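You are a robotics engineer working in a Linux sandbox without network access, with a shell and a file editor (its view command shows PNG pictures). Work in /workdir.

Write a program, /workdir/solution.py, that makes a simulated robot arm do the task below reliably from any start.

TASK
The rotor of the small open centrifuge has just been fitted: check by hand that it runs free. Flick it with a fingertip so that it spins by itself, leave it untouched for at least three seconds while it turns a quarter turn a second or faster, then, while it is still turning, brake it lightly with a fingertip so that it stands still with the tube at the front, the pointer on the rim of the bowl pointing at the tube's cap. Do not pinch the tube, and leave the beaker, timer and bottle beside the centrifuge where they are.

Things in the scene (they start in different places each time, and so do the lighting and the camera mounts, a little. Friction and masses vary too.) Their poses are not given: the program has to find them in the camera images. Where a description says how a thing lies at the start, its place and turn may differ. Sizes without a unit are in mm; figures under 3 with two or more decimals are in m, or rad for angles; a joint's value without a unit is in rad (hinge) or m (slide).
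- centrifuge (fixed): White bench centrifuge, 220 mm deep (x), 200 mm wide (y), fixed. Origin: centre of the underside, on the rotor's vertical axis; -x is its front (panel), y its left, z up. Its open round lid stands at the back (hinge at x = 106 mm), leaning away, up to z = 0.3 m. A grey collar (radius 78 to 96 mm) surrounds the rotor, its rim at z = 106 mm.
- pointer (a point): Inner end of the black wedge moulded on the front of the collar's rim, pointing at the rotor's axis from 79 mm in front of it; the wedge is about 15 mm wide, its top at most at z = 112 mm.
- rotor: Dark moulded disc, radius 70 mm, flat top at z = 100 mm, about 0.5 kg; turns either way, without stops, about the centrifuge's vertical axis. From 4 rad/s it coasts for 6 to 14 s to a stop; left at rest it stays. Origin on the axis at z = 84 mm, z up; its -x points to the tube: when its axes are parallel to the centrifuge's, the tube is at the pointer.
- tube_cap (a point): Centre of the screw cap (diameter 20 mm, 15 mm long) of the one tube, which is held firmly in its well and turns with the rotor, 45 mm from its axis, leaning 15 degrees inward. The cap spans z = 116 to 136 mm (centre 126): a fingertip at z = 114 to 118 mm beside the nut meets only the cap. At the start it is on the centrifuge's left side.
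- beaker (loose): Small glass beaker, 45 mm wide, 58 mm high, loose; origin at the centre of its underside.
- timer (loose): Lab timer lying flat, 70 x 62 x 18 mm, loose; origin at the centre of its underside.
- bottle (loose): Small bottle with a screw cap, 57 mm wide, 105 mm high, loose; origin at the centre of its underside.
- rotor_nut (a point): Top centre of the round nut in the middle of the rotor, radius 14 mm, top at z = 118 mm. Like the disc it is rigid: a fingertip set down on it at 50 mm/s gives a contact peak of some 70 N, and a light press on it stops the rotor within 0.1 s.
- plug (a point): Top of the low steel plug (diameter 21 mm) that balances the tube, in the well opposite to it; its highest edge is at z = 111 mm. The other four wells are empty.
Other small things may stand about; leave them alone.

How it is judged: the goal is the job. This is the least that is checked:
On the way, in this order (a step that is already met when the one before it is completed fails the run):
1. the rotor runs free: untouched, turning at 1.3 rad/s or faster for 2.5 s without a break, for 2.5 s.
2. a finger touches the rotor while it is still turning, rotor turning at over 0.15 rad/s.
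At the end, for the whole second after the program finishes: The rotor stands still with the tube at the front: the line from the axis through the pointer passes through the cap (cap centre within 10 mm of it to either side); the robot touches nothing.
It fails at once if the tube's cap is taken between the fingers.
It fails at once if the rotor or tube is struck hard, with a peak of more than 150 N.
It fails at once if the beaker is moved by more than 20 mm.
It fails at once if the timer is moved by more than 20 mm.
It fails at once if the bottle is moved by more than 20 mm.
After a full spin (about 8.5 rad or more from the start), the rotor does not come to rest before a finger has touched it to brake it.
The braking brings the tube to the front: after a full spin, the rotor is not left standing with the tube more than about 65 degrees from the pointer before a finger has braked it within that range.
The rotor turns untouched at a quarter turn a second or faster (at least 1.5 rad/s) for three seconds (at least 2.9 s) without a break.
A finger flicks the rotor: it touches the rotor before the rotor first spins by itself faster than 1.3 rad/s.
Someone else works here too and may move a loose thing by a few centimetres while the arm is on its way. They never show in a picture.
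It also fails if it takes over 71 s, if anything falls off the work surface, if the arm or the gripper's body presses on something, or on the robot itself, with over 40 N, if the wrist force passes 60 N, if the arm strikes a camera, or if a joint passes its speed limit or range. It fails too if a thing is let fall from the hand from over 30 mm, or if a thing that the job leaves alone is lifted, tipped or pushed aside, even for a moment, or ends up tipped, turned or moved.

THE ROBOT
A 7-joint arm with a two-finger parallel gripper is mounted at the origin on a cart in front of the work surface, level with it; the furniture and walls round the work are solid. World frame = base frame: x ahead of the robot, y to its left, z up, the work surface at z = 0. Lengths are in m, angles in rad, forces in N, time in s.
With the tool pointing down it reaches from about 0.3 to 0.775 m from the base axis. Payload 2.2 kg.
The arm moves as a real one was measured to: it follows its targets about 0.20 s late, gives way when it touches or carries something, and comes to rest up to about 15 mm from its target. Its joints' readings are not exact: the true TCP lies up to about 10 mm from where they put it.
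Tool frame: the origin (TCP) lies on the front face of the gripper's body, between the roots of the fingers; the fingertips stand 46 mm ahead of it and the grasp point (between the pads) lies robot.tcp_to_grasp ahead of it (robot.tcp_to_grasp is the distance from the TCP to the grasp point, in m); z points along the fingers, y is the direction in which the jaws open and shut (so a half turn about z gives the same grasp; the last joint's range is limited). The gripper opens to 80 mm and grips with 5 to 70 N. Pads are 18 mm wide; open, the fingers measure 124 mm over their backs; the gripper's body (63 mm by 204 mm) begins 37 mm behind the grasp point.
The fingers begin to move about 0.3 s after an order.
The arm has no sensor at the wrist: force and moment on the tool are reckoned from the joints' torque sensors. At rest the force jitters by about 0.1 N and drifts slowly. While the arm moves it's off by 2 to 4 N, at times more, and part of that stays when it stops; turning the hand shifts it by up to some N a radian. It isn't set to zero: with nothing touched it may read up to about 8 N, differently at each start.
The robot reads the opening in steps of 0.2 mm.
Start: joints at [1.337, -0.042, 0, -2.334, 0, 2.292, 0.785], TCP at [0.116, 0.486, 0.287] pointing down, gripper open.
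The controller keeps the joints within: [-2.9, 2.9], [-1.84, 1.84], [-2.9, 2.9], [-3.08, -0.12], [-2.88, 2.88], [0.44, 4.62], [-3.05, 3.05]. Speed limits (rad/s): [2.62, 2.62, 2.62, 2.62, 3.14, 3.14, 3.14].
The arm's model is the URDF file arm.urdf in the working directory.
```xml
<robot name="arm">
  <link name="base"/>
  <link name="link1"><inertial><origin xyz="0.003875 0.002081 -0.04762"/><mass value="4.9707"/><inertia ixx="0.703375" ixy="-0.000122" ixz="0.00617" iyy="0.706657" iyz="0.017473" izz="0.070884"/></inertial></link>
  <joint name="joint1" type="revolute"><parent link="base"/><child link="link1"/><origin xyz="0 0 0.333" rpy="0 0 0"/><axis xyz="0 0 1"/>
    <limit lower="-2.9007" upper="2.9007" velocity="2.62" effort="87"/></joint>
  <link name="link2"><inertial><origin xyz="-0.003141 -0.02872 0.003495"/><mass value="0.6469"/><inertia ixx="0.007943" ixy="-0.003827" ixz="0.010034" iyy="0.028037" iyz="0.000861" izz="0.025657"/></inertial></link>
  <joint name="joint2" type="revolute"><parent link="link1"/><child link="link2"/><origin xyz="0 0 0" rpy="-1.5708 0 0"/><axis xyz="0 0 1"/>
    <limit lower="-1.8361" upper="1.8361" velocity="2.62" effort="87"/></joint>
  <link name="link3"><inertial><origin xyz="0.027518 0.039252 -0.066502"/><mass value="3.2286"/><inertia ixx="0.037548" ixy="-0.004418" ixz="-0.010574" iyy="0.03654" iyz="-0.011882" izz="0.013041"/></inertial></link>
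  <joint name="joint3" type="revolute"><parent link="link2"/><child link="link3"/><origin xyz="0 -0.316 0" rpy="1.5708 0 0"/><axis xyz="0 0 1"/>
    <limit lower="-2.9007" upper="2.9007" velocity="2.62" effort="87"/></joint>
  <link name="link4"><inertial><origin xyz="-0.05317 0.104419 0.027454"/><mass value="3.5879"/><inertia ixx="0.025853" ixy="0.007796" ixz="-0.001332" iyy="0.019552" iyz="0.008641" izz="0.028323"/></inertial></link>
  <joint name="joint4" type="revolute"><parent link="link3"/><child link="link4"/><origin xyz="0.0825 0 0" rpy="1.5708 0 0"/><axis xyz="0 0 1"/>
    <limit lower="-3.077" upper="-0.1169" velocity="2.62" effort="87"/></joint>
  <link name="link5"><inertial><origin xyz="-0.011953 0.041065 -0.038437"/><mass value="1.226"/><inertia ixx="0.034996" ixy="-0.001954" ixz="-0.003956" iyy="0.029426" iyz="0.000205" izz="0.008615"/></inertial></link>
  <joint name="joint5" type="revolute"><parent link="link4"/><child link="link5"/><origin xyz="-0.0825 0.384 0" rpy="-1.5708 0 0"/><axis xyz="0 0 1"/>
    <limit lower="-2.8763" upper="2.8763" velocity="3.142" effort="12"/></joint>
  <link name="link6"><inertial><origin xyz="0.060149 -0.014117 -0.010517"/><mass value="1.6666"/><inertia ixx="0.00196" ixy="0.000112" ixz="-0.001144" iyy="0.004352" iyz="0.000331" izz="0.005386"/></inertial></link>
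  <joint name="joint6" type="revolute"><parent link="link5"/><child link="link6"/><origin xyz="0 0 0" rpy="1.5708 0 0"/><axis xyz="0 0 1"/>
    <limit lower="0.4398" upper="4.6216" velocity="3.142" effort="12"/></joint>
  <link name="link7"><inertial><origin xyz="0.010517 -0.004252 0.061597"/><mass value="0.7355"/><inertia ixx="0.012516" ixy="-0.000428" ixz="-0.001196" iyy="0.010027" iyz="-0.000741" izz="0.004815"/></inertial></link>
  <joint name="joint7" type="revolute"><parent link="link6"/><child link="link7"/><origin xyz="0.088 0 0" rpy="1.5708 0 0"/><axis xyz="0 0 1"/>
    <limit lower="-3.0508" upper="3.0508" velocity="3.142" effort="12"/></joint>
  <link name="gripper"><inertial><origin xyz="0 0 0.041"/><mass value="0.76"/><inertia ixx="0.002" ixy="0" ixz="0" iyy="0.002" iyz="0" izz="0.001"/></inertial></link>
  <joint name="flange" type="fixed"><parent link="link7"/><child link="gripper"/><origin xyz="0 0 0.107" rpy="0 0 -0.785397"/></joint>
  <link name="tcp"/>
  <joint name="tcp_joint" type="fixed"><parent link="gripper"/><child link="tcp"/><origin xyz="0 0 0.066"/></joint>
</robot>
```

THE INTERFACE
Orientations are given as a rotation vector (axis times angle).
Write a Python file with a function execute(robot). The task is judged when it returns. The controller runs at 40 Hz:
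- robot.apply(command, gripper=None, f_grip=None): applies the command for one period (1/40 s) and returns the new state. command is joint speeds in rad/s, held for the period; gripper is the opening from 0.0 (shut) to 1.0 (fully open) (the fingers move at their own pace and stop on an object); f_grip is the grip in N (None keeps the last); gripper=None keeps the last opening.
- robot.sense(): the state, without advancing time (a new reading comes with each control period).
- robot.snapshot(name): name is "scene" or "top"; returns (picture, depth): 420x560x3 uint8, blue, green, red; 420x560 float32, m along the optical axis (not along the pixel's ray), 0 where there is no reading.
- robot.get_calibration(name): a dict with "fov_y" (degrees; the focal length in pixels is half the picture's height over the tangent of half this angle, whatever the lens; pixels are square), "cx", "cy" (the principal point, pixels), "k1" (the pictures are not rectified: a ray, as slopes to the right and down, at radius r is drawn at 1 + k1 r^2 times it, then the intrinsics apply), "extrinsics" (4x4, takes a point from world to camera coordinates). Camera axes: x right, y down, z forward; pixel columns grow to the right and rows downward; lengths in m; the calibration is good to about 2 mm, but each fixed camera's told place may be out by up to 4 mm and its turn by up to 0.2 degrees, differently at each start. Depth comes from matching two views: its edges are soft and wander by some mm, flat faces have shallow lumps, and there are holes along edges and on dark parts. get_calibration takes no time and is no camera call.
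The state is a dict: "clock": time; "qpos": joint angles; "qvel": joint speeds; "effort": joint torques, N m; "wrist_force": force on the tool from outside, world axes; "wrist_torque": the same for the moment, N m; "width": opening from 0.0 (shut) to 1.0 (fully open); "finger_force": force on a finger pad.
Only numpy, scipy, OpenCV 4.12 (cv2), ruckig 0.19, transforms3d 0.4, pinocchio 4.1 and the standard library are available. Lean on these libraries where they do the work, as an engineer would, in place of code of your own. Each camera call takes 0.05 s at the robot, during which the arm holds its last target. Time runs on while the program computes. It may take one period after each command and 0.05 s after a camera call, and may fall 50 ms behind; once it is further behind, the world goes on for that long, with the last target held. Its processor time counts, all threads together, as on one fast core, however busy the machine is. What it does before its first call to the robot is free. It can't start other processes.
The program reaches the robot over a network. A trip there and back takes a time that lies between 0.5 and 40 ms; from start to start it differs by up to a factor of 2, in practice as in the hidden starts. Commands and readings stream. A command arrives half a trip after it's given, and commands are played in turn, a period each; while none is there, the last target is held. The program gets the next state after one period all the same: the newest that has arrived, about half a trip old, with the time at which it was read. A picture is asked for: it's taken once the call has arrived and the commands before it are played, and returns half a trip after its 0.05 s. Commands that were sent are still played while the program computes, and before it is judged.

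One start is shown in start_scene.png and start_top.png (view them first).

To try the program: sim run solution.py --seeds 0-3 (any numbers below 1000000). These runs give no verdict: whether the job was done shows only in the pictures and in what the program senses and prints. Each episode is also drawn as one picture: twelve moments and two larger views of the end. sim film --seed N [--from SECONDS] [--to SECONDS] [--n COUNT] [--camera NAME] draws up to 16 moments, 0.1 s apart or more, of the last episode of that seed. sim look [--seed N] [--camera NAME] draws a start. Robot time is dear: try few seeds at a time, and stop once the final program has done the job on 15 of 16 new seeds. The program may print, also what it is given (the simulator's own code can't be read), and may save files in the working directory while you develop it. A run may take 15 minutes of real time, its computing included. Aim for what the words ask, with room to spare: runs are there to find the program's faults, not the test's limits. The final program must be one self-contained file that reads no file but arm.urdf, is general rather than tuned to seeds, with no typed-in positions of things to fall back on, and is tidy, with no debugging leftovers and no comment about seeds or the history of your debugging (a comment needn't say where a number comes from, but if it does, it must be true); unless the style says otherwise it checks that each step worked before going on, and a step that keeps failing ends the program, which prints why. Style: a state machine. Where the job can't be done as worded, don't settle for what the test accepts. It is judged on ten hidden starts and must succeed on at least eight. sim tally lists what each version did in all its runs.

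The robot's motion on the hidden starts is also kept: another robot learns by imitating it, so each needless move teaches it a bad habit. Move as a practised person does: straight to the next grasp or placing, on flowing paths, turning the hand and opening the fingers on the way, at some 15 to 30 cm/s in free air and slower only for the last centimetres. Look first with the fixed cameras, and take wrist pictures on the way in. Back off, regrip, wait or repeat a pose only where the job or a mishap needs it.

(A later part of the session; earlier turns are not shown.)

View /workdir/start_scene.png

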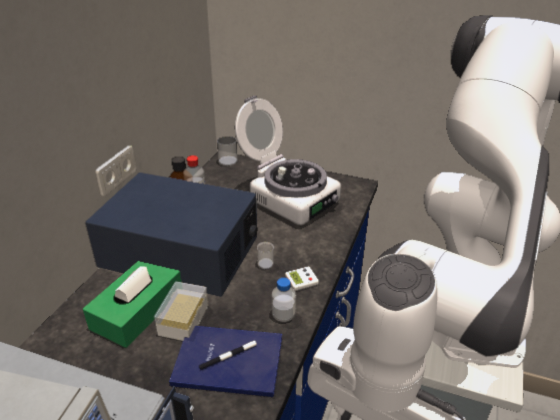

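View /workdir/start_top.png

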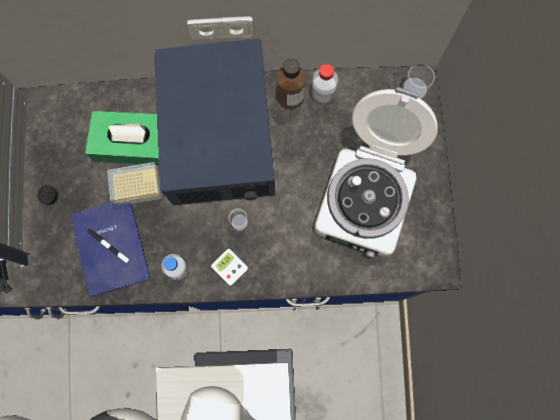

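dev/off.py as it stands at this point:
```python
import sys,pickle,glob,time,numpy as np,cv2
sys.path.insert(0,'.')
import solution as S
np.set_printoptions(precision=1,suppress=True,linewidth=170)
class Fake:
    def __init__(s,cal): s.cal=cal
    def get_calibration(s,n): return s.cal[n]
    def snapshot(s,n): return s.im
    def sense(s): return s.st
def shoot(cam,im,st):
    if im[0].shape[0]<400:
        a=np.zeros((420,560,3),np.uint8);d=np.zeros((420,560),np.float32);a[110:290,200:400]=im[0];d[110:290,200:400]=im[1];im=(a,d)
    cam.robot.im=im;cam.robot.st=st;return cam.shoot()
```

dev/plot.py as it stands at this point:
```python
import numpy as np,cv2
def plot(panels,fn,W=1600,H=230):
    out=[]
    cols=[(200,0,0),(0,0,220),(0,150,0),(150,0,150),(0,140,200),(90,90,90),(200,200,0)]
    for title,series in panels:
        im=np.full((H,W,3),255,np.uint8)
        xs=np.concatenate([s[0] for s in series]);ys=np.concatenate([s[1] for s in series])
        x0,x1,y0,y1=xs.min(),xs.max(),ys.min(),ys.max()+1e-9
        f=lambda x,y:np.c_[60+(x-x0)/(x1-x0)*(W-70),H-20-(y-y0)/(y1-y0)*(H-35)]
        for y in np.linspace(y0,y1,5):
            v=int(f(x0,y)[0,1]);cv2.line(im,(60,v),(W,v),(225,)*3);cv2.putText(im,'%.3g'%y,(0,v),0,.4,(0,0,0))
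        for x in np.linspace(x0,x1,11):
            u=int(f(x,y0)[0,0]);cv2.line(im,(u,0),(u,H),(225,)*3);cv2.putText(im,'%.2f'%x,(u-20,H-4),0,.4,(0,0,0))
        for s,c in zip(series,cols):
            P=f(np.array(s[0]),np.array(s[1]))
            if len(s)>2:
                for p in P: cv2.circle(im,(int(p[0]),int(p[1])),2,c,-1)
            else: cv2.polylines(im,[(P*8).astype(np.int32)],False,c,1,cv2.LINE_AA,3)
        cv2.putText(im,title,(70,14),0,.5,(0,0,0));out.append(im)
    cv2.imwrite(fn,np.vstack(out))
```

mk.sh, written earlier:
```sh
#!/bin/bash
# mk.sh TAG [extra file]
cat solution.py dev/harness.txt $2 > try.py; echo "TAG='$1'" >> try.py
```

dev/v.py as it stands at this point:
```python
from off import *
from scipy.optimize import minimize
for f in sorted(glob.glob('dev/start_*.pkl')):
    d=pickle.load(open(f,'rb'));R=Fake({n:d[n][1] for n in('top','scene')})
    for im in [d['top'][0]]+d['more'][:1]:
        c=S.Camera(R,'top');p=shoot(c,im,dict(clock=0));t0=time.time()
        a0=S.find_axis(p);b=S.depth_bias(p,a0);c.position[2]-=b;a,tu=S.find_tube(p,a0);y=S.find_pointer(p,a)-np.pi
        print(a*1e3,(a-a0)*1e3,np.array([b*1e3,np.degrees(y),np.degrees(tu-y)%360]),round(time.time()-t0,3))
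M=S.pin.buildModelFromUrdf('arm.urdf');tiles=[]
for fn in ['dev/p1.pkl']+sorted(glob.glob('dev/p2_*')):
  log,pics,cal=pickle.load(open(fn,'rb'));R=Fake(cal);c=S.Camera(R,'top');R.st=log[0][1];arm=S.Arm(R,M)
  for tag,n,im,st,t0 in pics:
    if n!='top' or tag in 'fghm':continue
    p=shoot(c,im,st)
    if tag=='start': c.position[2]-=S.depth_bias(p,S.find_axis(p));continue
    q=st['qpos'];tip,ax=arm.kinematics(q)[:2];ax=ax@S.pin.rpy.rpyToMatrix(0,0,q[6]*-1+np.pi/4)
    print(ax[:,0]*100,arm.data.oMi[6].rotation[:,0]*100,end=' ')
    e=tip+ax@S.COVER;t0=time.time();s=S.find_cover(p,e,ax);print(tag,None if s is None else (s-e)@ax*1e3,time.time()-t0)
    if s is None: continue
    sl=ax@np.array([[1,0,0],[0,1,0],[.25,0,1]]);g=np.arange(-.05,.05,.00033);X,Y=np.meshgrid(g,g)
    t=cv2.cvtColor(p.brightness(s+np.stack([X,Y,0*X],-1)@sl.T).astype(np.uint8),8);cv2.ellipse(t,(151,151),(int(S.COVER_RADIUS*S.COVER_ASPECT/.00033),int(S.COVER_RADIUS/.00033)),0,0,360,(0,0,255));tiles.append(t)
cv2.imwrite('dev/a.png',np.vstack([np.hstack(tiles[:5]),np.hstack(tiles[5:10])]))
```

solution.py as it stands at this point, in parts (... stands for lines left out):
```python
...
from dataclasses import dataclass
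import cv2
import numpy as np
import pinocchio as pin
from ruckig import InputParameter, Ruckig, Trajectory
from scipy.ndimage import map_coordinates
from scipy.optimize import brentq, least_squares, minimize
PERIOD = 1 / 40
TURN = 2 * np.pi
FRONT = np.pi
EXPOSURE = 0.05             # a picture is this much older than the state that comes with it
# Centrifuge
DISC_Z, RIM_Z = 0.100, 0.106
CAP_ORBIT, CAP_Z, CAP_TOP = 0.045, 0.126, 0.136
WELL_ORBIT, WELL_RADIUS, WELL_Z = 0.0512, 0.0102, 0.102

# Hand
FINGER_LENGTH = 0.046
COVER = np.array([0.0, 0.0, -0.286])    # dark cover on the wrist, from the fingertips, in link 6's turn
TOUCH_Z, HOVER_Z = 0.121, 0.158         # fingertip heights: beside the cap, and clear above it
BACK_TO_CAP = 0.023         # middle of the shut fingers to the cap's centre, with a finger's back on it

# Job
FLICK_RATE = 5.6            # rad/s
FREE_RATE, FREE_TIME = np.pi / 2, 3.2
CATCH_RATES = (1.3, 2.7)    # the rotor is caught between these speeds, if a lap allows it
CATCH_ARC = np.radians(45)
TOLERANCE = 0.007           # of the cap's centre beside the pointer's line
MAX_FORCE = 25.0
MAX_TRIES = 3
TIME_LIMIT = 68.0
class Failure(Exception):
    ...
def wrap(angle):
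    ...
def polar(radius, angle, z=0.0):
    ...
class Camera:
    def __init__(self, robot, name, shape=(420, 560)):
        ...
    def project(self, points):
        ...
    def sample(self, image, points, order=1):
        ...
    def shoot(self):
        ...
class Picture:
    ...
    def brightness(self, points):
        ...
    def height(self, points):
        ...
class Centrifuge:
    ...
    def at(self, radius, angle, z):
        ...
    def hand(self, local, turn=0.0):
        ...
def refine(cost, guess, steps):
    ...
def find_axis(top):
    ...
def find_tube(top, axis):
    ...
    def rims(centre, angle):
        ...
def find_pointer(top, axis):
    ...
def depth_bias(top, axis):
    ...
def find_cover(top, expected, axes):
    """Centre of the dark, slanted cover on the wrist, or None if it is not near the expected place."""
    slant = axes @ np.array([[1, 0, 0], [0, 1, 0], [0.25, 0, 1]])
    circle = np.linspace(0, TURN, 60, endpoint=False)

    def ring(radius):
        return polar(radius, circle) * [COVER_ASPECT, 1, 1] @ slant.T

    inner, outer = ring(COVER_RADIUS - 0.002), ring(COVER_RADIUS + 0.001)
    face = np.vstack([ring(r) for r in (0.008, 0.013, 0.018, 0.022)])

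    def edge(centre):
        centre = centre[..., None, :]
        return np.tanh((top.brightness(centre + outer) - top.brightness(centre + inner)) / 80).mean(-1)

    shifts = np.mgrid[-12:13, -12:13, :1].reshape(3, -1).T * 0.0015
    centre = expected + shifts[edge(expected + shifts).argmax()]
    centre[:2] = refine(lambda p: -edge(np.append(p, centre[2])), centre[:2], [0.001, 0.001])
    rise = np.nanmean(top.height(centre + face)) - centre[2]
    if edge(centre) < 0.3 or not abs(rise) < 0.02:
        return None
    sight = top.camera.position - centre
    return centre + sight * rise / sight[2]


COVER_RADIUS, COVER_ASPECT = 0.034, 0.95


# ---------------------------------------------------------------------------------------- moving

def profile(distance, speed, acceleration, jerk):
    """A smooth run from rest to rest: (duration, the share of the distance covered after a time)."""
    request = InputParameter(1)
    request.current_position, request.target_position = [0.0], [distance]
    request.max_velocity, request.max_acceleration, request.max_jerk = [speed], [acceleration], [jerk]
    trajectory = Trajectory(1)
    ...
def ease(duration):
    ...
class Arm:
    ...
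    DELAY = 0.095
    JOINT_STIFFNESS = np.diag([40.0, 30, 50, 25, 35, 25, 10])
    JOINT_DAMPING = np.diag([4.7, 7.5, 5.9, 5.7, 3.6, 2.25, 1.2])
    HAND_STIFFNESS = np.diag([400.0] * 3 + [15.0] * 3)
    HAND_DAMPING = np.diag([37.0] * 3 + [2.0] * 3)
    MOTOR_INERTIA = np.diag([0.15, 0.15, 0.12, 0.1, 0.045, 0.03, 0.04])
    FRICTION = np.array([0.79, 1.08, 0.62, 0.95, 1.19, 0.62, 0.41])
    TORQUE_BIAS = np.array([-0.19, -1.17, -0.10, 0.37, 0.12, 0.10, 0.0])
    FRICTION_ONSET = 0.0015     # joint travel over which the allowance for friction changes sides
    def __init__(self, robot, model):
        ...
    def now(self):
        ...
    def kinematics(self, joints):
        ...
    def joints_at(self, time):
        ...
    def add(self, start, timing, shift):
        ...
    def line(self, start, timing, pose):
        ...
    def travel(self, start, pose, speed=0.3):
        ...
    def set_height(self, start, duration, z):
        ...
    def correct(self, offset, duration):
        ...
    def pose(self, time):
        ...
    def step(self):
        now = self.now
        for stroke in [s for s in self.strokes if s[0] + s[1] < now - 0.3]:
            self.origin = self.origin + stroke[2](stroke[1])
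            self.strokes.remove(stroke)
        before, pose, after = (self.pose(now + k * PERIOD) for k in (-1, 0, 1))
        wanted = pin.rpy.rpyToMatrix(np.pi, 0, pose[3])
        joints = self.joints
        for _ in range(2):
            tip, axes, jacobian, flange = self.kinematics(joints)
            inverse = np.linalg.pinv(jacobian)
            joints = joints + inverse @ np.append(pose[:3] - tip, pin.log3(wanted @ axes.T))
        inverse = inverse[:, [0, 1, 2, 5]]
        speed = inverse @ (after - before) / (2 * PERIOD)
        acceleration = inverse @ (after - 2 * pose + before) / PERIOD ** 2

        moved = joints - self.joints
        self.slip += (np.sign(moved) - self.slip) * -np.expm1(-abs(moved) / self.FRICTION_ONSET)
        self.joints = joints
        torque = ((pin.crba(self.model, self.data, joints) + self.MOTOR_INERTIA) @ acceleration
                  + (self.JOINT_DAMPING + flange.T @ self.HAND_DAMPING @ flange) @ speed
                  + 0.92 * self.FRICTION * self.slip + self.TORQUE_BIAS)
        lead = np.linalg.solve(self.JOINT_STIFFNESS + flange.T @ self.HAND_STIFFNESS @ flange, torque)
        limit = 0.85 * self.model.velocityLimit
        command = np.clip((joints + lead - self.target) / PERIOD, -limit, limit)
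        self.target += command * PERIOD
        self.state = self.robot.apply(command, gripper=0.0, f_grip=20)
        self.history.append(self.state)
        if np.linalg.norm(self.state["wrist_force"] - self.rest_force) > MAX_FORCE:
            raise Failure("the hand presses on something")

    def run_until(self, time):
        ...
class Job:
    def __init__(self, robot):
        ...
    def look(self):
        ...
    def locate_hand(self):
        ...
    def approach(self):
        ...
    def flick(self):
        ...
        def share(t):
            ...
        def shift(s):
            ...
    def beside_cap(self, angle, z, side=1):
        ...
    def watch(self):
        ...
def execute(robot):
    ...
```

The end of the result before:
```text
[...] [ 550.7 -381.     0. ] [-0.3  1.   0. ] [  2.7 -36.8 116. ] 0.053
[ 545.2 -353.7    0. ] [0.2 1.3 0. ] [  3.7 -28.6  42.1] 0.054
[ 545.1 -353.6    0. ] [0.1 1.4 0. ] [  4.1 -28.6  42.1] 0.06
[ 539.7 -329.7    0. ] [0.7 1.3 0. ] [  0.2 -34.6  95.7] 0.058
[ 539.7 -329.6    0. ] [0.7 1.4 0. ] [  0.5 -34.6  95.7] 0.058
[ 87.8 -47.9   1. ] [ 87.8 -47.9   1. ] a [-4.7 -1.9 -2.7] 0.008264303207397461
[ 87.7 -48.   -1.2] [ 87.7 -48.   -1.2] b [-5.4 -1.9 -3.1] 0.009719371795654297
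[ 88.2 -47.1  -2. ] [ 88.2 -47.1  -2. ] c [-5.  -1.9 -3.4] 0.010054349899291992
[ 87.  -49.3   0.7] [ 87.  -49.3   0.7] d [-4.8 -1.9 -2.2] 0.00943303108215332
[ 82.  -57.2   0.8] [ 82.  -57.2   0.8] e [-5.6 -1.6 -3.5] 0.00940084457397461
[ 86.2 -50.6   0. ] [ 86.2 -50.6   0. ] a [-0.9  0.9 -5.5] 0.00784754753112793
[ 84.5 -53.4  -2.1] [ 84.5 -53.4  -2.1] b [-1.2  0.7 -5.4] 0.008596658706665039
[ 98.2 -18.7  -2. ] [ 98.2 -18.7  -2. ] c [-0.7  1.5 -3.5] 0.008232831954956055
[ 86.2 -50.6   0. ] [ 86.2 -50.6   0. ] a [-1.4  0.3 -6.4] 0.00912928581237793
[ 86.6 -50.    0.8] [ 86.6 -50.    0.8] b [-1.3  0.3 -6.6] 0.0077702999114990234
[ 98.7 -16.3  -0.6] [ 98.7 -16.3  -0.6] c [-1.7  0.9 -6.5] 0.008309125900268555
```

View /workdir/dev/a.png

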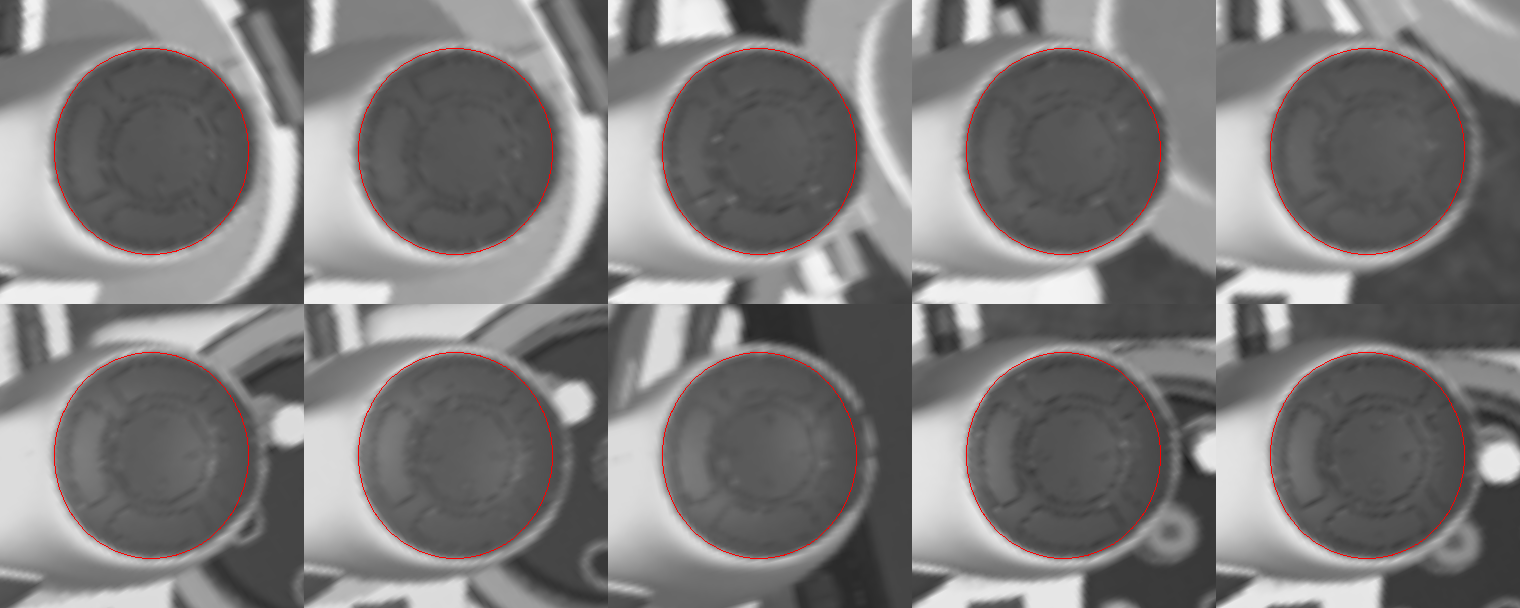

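```bash
cd /workdir; python - <<'E'
s=open('solution.py').read()
s=s.replace('''    circle = np.linspace(0, TURN, 60, endpoint=False)

    def ring(radius):
        return polar(radius, circle) * [COVER_ASPECT, 1, 1] @ slant.T

    inner, outer = ring(COVER_RADIUS - 0.002), ring(COVER_RADIUS + 0.001)
    face = np.vstack([ring(r) for r in (0.008, 0.013, 0.018, 0.022)])
''','''    outline = np.radians(np.arange(55, 306, 5))     # the rest of it curves away out of sight
    inner, outer = (polar(COVER_RADIUS + step, outline) @ slant.T for step in (-0.0015, 0.0015))
    face = polar(np.arange(0.006, 0.023, 0.003)[:, None], np.linspace(0, TURN, 50)).reshape(-1, 3) @ slant.T
''').replace('''COVER_RADIUS, COVER_ASPECT = 0.034, 0.95


''','').replace("[0.0, 0.0, -0.286]","[-0.001, 0.0, -0.291]").replace("TOUCH_Z, HOVER_Z =","COVER_RADIUS = 0.0345\nTOUCH_Z, HOVER_Z =")
open('solution.py','w').write(s)
E
dev/mk.sh a; sim run try.py --seeds 0-2
```

```text
seed 0: ran (22.76 s, 0.28 s of it while the program computed)
  peaks (forces smoothed over 0.04 s; joint_speed as a share of its limit): {'wrist_N': 3.57, 'joint_speed': 0.48}
  printed:
    centrifuge at [ 0.551 -0.381], turned -37 deg; tube at 116 deg
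    offset [ 0.00022621 -0.00098036  0.0002144 ]
    offset [ 0.00093855 -0.00092045 -0.00119395]
    released 5.402232400455847
    file a_82421 end 21.28
seed 1: ran (22.37 s, 0.17 s of it while the program computed)
  peaks (forces smoothed over 0.04 s; joint_speed as a share of its limit): {'wrist_N': 2.86, 'joint_speed': 0.4}
  printed:
    centrifuge at [ 0.456 -0.284], turned -7 deg; tube at 67 deg
    offset [-0.00255619  0.00240777 -0.00246312]
    offset [-0.00275516  0.00314086 -0.00086834]
    released 5.085632400455847
    file a_4444 end 21.00
seed 2: ran (22.57 s, 0.16 s of it while the program computed)
  peaks (forces smoothed over 0.04 s; joint_speed as a share of its limit): {'wrist_N': 3.55, 'joint_speed': 0.4}
  printed:
    centrifuge at [ 0.499 -0.327], turned -34 deg; tube at 95 deg
    offset [ 0.00178268 -0.00067386  0.00170431]
    offset [ 0.00249669 -0.00065176  0.00013313]
    released 5.268932400455847
    file a_96158 end 21.21
seed 0 drawn, picture: /workdir/pics/film_12_0.png
seed 1 drawn, picture: /workdir/pics/film_12_1.png
seed 2 drawn, picture: /workdir/pics/film_12_2.png
3 run
```

```bash
cd /workdir; cat > dev/trk.py <<'E'
from off import *
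from plot import plot
M=S.pin.buildModelFromUrdf('arm.urdf');pn=[]
for fn in sys.argv[1:]:
    d=pickle.load(open(fn,'rb'));R=Fake(d['cal']);R.st=d['log'][0][3];arm=S.Arm(R,M);L=d['log']
    tr=np.array([l[0] for l in L]);t=np.array([l[3]['clock'] for l in L])
    ref=np.array([arm.kinematics(l[1])[0] for l in L]);act=np.array([arm.kinematics(l[3]['qpos'])[0] for l in L])
    Rz=S.pin.rpy.rpyToMatrix(0,0,d['yaw']);e=(act-np.stack([np.interp(t,tr,c) for c in ref.T],1))@Rz*1e3
    v=np.array([np.linalg.norm((arm.kinematics(l[3]['qpos'])[2]@l[3]['qvel'])[:3]) for l in L])
    k=np.arange(len(t))/40
    F=np.array([l[3]['wrist_force'] for l in L])
    pn.append((fn+' err xyz mm, speed cm/s /3, ref, |dF|',[(k,e[:,0]),(k,e[:,1]),(k,e[:,2]),(k,v*33),(k,np.interp(t,tr,np.linalg.norm(np.gradient(ref,tr,axis=0),axis=1))*33),(k,np.linalg.norm(F-F[0],axis=1))]))
cmd=np.diff([l[2] for l in L],axis=0)*40
pn.append(('cmd',[(k[1:],c) for c in cmd.T]))
plot(pn,'dev/a.png',1600,300)
E
python dev/trk.py dev/runs/a_*
cat > dev/v.py <<'E'
from off import *
rows=[]
for fn in sorted(glob.glob('dev/runs/a_*')):
    d=pickle.load(open(fn,'rb'));R=Fake(d['cal']);c=S.Camera(R,'scene');u,v=c.project(d['axis']+[0,0,.12]).astype(int)
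    P=[p for p in d['pics'] if p[0]=='scene'];print(len(P))
    A=[];B=[]
    for n,im,st in P[0:16:2]:
        p=shoot(c,im,st);z=c.position[2]+p.depth*c.rays[...,2]
        cr=lambda a:cv2.resize(a[v-35:v+25,u-30:u+30],None,fx=4,fy=4,interpolation=cv2.INTER_CUBIC)
        A.append(cr(R.im[0]));B.append(cr(cv2.applyColorMap(np.clip((z-.08)/.08*255,0,255).astype(np.uint8),2)))
    rows+=[np.hstack(A),np.hstack(B)]
cv2.imwrite('dev/b.png',np.vstack(rows))
E
python dev/v.py
```

View /workdir/dev/a.png

View /workdir/dev/b.png

```text
208
191
192
```

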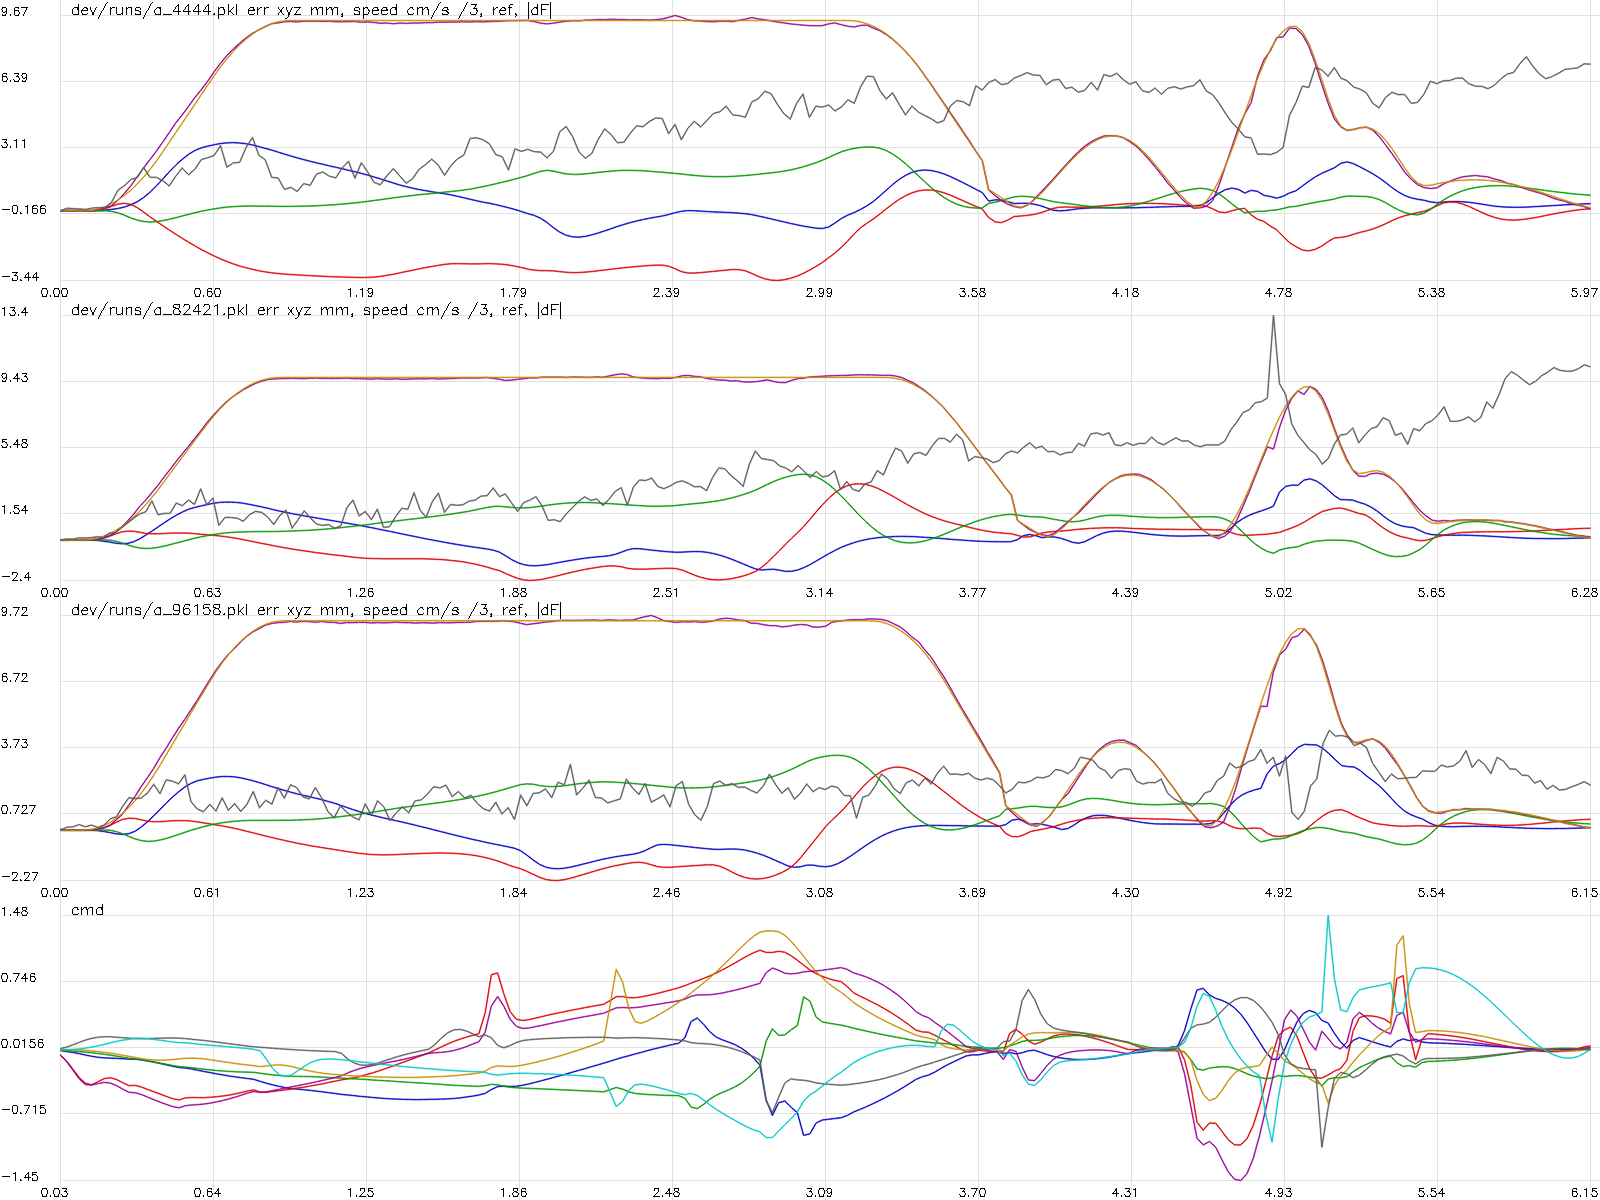

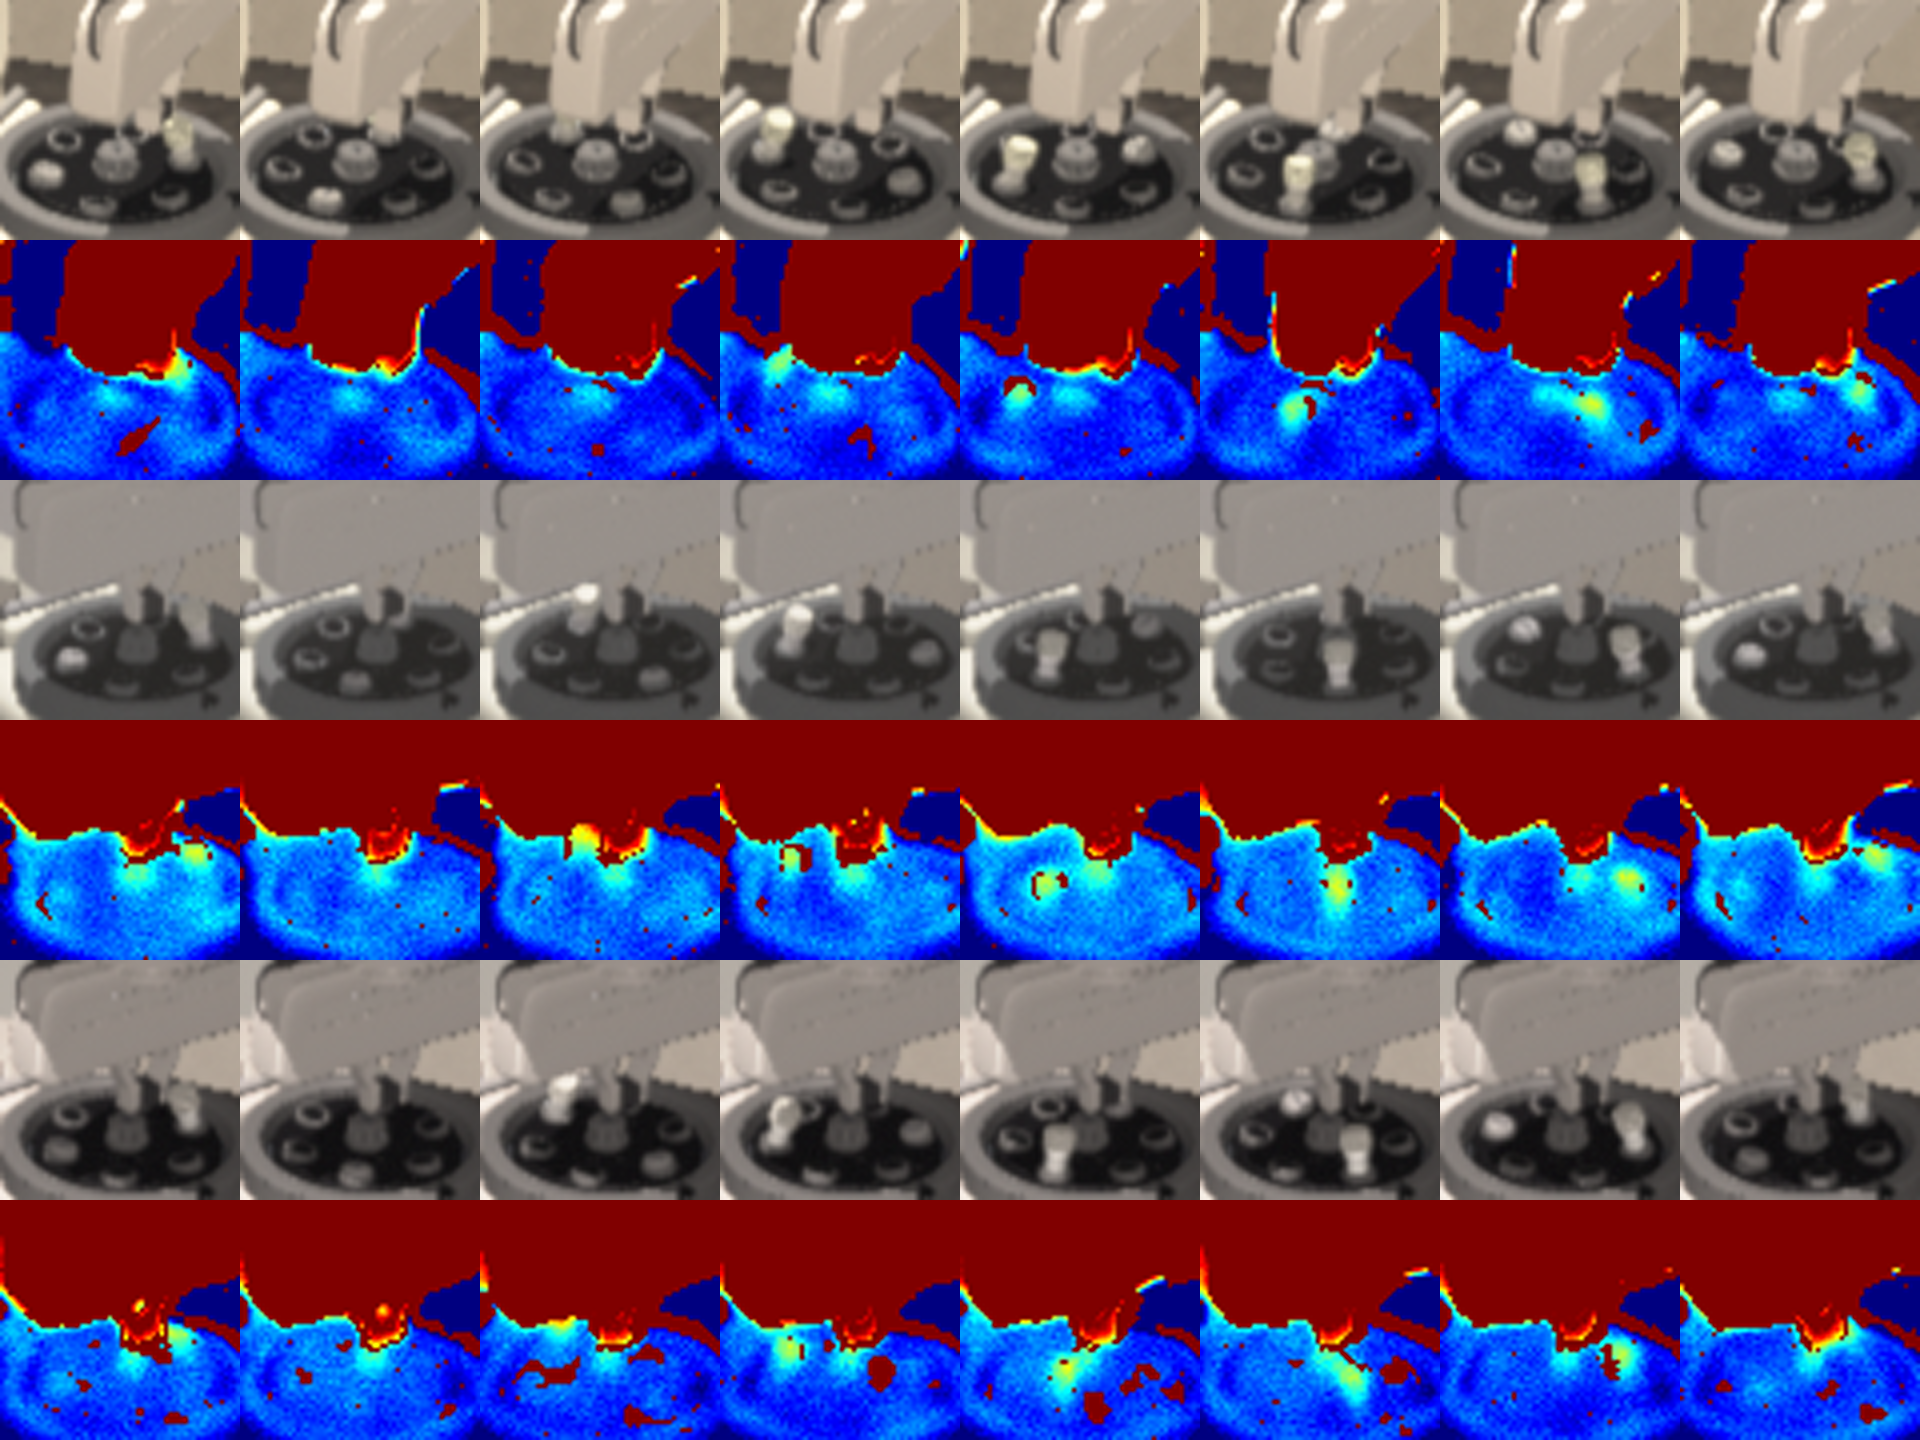

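```bash
cd /workdir; python - <<'E'
s=open('solution.py').read()
s=s.replace('''# ---------------------------------------------------------------------------------------- moving
''','''def tube_and_plug(centrifuge, angles):
    """Points up the middle of the tube, and on the plug, for each angle of the rotor."""
    z = np.array([0.105, 0.112, 0.119, 0.126, 0.132])
    radius = np.append(CAP_ORBIT + (CAP_Z - z) * np.tan(np.radians(15)), [-WELL_ORBIT] * 2)
    return centrifuge.at(radius, np.asarray(angles)[..., None], np.append(z, [0.104, 0.108]))


def align_scene(scene, centrifuge, tube):
    """Shift the scene camera's principal point so that it sees the rotor where the top camera does."""
    camera, circle = scene.camera, np.linspace(0, TURN, 16, endpoint=False)
    wells = centrifuge.at(WELL_ORBIT, tube + np.radians([60, 120, 240, 300]), WELL_Z)[:, None]
    rims = (wells + polar(WELL_RADIUS, circle)).reshape(-1, 3)
    solids = np.vstack([tube_and_plug(centrifuge, tube), centrifuge.at(0, 0, np.array([0.108, 0.114]))])
    dark = centrifuge.at(0.066, np.linspace(0, TURN, 60), DISC_Z)
    shifts = np.mgrid[-16:17, -16:17].reshape(2, -1).T / 4

    def mean(points):
        pixels = camera.project(points) + shifts[:, None]
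        return map_coordinates(scene.grey, [pixels[..., 1], pixels[..., 0]], order=1).mean(-1)

    camera.centre += shifts[(mean(solids) + mean(rims) - mean(dark)).argmax()]


@dataclass
class Coasting:
    """A rotor that slows down by dry + viscous * rate."""
    time: float
    start_angle: float
    start_rate: float
    dry: float
    viscous: float

    @property
    def stop_time(self):
        return self.time + np.log1p(self.viscous * self.start_rate / self.dry) / self.viscous

    def rate(self, time):
        floor = self.dry / self.viscous
        return (self.start_rate + floor) * np.exp(-self.viscous * (np.minimum(time, self.stop_time) - self.time)) - floor

    def angle(self, time):
        span = np.minimum(time, self.stop_time) - self.time
        return self.start_angle + (self.start_rate - self.rate(time) - self.dry * span) / self.viscous

    def passes(self, angle, after):
        """The times at which the tube will come by this angle."""
        first = self.angle(after) + (angle - self.angle(after)) % TURN
        return [brentq(lambda t: self.angle(t) - a, after, self.stop_time)
                for a in np.arange(first, self.angle(self.stop_time), TURN)]


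class Tracker:
    """Follows the turning rotor in scene pictures taken while the arm stands still."""
    ANGLES = np.radians(np.arange(0, 360, 1.5))

    def __init__(self, centrifuge):
        self.points = tube_and_plug(centrifuge, self.ANGLES)
        self.times, self.scores = [], []

    def add(self, picture):
        picture.grey = cv2.GaussianBlur(np.sqrt(picture.grey), (0, 0), 1.3)
        self.times.append(picture.time)
        self.scores.append(picture.brightness(self.points).mean(-1))

    def fit(self):
        """The rotor's motion, or None if it is not seen to coast."""
        times = np.array(self.times)
        scores = self.scores - np.median(self.scores, axis=0)
        seen = self.ANGLES[scores.argmax(axis=1)]
        # The plug may be taken for the tube: follow the angle up to half turns, and settle those by vote.
        angles = np.unwrap(seen, period=np.pi)
        if np.average(np.cos(angles - seen), weights=scores.max(axis=1) ** 2) < 0:
            angles += np.pi
        self.angles, self.sc = angles, scores
        rate = (angles[-1] - angles[0]) / (times[-1] - times[0])
        if rate < 0.5:
            return None

        def errors(p):
            return np.append(Coasting(times[0], *p).angle(times) - angles, p[3] - 0.05)

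        fit = least_squares(errors, [angles[0], rate, 0.3, 0.05], loss="soft_l1", f_scale=0.05, xtol=1e-4,
                            bounds=([-np.inf, 0.1, 0.02, 0.002], [np.inf, 15, 2, 0.5]))
        return Coasting(times[0], *fit.x) if np.median(abs(fit.fun)) < 0.15 else None


# ---------------------------------------------------------------------------------------- moving
''')
s=s.replace('''            inverse = np.linalg.pinv(jacobian)
''','''            inverse = np.linalg.pinv(jacobian * [1, 1, 0, 1, 1, 1, 1])     # the elbow stays upright
''')
open('solution.py','w').write(s)
E
cat > dev/v.py <<'E'
from off import *
from plot import plot
ims=[];pn=[]
st={}
for f in sorted(glob.glob('dev/start_*.pkl')):
    d=pickle.load(open(f,'rb'));R=Fake({n:d[n][1] for n in('top','scene')})
    c=S.Camera(R,'top');p=shoot(c,d['top'][0],dict(clock=0));a0=S.find_axis(p);c.position[2]-=S.depth_bias(p,a0);a,tu=S.find_tube(p,a0);y=S.find_pointer(p,a)-np.pi
    c=S.Camera(R,'scene');p=shoot(c,d['scene'][0],dict(clock=0));c0=c.centre.copy();ce=S.Centrifuge(a,y);S.align_scene(p,ce,tu-y);print(c.centre-c0)
    st[int(a[0]*500)]=c.centre
    u,v=c.project(a+[0,0,.11]).astype(int);im=cv2.resize(d['scene'][0][0][v-25:v+25,u-30:u+30],None,fx=5,fy=5,interpolation=2)
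    for q in c.project(np.vstack([S.tube_and_plug(ce,tu-y),ce.at(S.WELL_ORBIT,tu-y+np.radians([60,120,240,300]),.102),ce.at(.096,np.arange(0,6.3,.3),.106)])): cv2.circle(im,tuple(((q-[u-30,v-25]+.5)*5).astype(int)),1,(0,0,255),-1)
    ims.append(im)
top=np.hstack(ims);ims=[]
for fn in sorted(glob.glob('dev/runs/a_*')):
    d=pickle.load(open(fn,'rb'));R=Fake(d['cal']);c=S.Camera(R,'scene');c.centre=st[min(st,key=lambda k:abs(k-d['axis'][0]*500))]
    T=S.Tracker(S.Centrifuge(d['axis'],d['yaw']));fits=[]
    for i,(n,im,s) in enumerate([p for p in d['pics'] if p[0]=='scene']):
        T.add(shoot(c,im,s))
        if i>=20 and i%20==0:
            t0=time.time();f=T.fit();print(i,f and np.round([f.rate(d['misc']['released']),f.rate(T.times[-1]),f.dry,f.viscous,f.stop_time],3).tolist(),round(time.time()-t0,3));fits.append((T.times[-1],f))
    f=T.fit();t=np.array(T.times)
    print('pred err 2s',[round(float(g.angle(x+2)-f.angle(x+2)),2) for x,g in fits if g])
    pn.append(('res',[(t,T.angles-f.angle(t)),(t,np.cos(T.angles)*.1,1)]))
    ims.append(cv2.resize(np.clip(T.sc*50+60,0,255).astype(np.uint8),(600,600),interpolation=0))
cv2.imwrite('dev/a.png',np.vstack([top,cv2.cvtColor(np.hstack(ims),8)]));plot(pn,'dev/b.png')
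E
python dev/v.py
```

View /workdir/dev/a.png

View /workdir/dev/b.png

```text
[-1.  -0.5]
[0.8 3.2]
[-1.2  0.5]
[3.  1.5]
[-2.5 -1.2]
[-2.  -1.2]
20 [6.483, 5.501, 0.071, 0.05, 39.349] 0.007
40 [6.887, 4.59, 0.266, 0.052, 21.456] 0.005
60 [7.02, 3.897, 0.108, 0.086, 26.915] 0.007
80 [6.794, 3.116, 0.446, 0.018, 18.573] 0.007
100 [6.849, 2.49, 0.373, 0.033, 19.421] 0.009
120 [6.866, 1.856, 0.368, 0.035, 19.45] 0.007
140 [6.851, 1.25, 0.375, 0.033, 19.38] 0.008
160 [6.896, 0.702, 0.361, 0.037, 19.512] 0.01
180 [6.9, 0.176, 0.359, 0.038, 19.527] 0.008
200 [6.912, 0.0, 0.356, 0.039, 19.55] 0.009
pred err 2s [0.79, 0.13, 0.3, -0.11, 0.04, 0.0, -0.08, -0.05, -0.04, -0.02]
20 [6.695, 5.205, 0.233, 0.051, 23.165] 0.004
40 [6.67, 4.467, 0.265, 0.044, 22.34] 0.005
60 [6.629, 3.652, 0.497, 0.002, 18.558] 0.008
80 [6.686, 3.041, 0.324, 0.035, 20.901] 0.007
100 [6.701, 2.38, 0.328, 0.035, 20.793] 0.008
120 [6.657, 1.731, 0.356, 0.028, 20.424] 0.009
140 [6.698, 1.19, 0.327, 0.035, 20.826] 0.009
160 [6.693, 0.628, 0.33, 0.034, 20.774] 0.012
180 None 0.007
pred err 2s [0.06, 0.13, -0.28, 0.04, -0.0, -0.13, 0.05, 0.05]
20 [7.003, 5.662, 0.161, 0.05, 28.282] 0.006
40 [7.081, 4.902, 0.185, 0.054, 26.069] 0.005
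60 [7.11, 4.228, 0.193, 0.053, 25.63] 0.007
80 [7.077, 3.575, 0.253, 0.042, 23.749] 0.006
100 [7.046, 2.945, 0.291, 0.034, 22.87] 0.009
120 [7.045, 2.356, 0.292, 0.034, 22.838] 0.007
140 [7.036, 1.792, 0.297, 0.033, 22.747] 0.01
160 [7.008, 1.221, 0.313, 0.029, 22.475] 0.008
180 [7.04, 0.74, 0.299, 0.033, 22.692] 0.01
pred err 2s [0.19, 0.03, 0.08, 0.06, 0.03, 0.03, 0.05, -0.08, 0.07]
```

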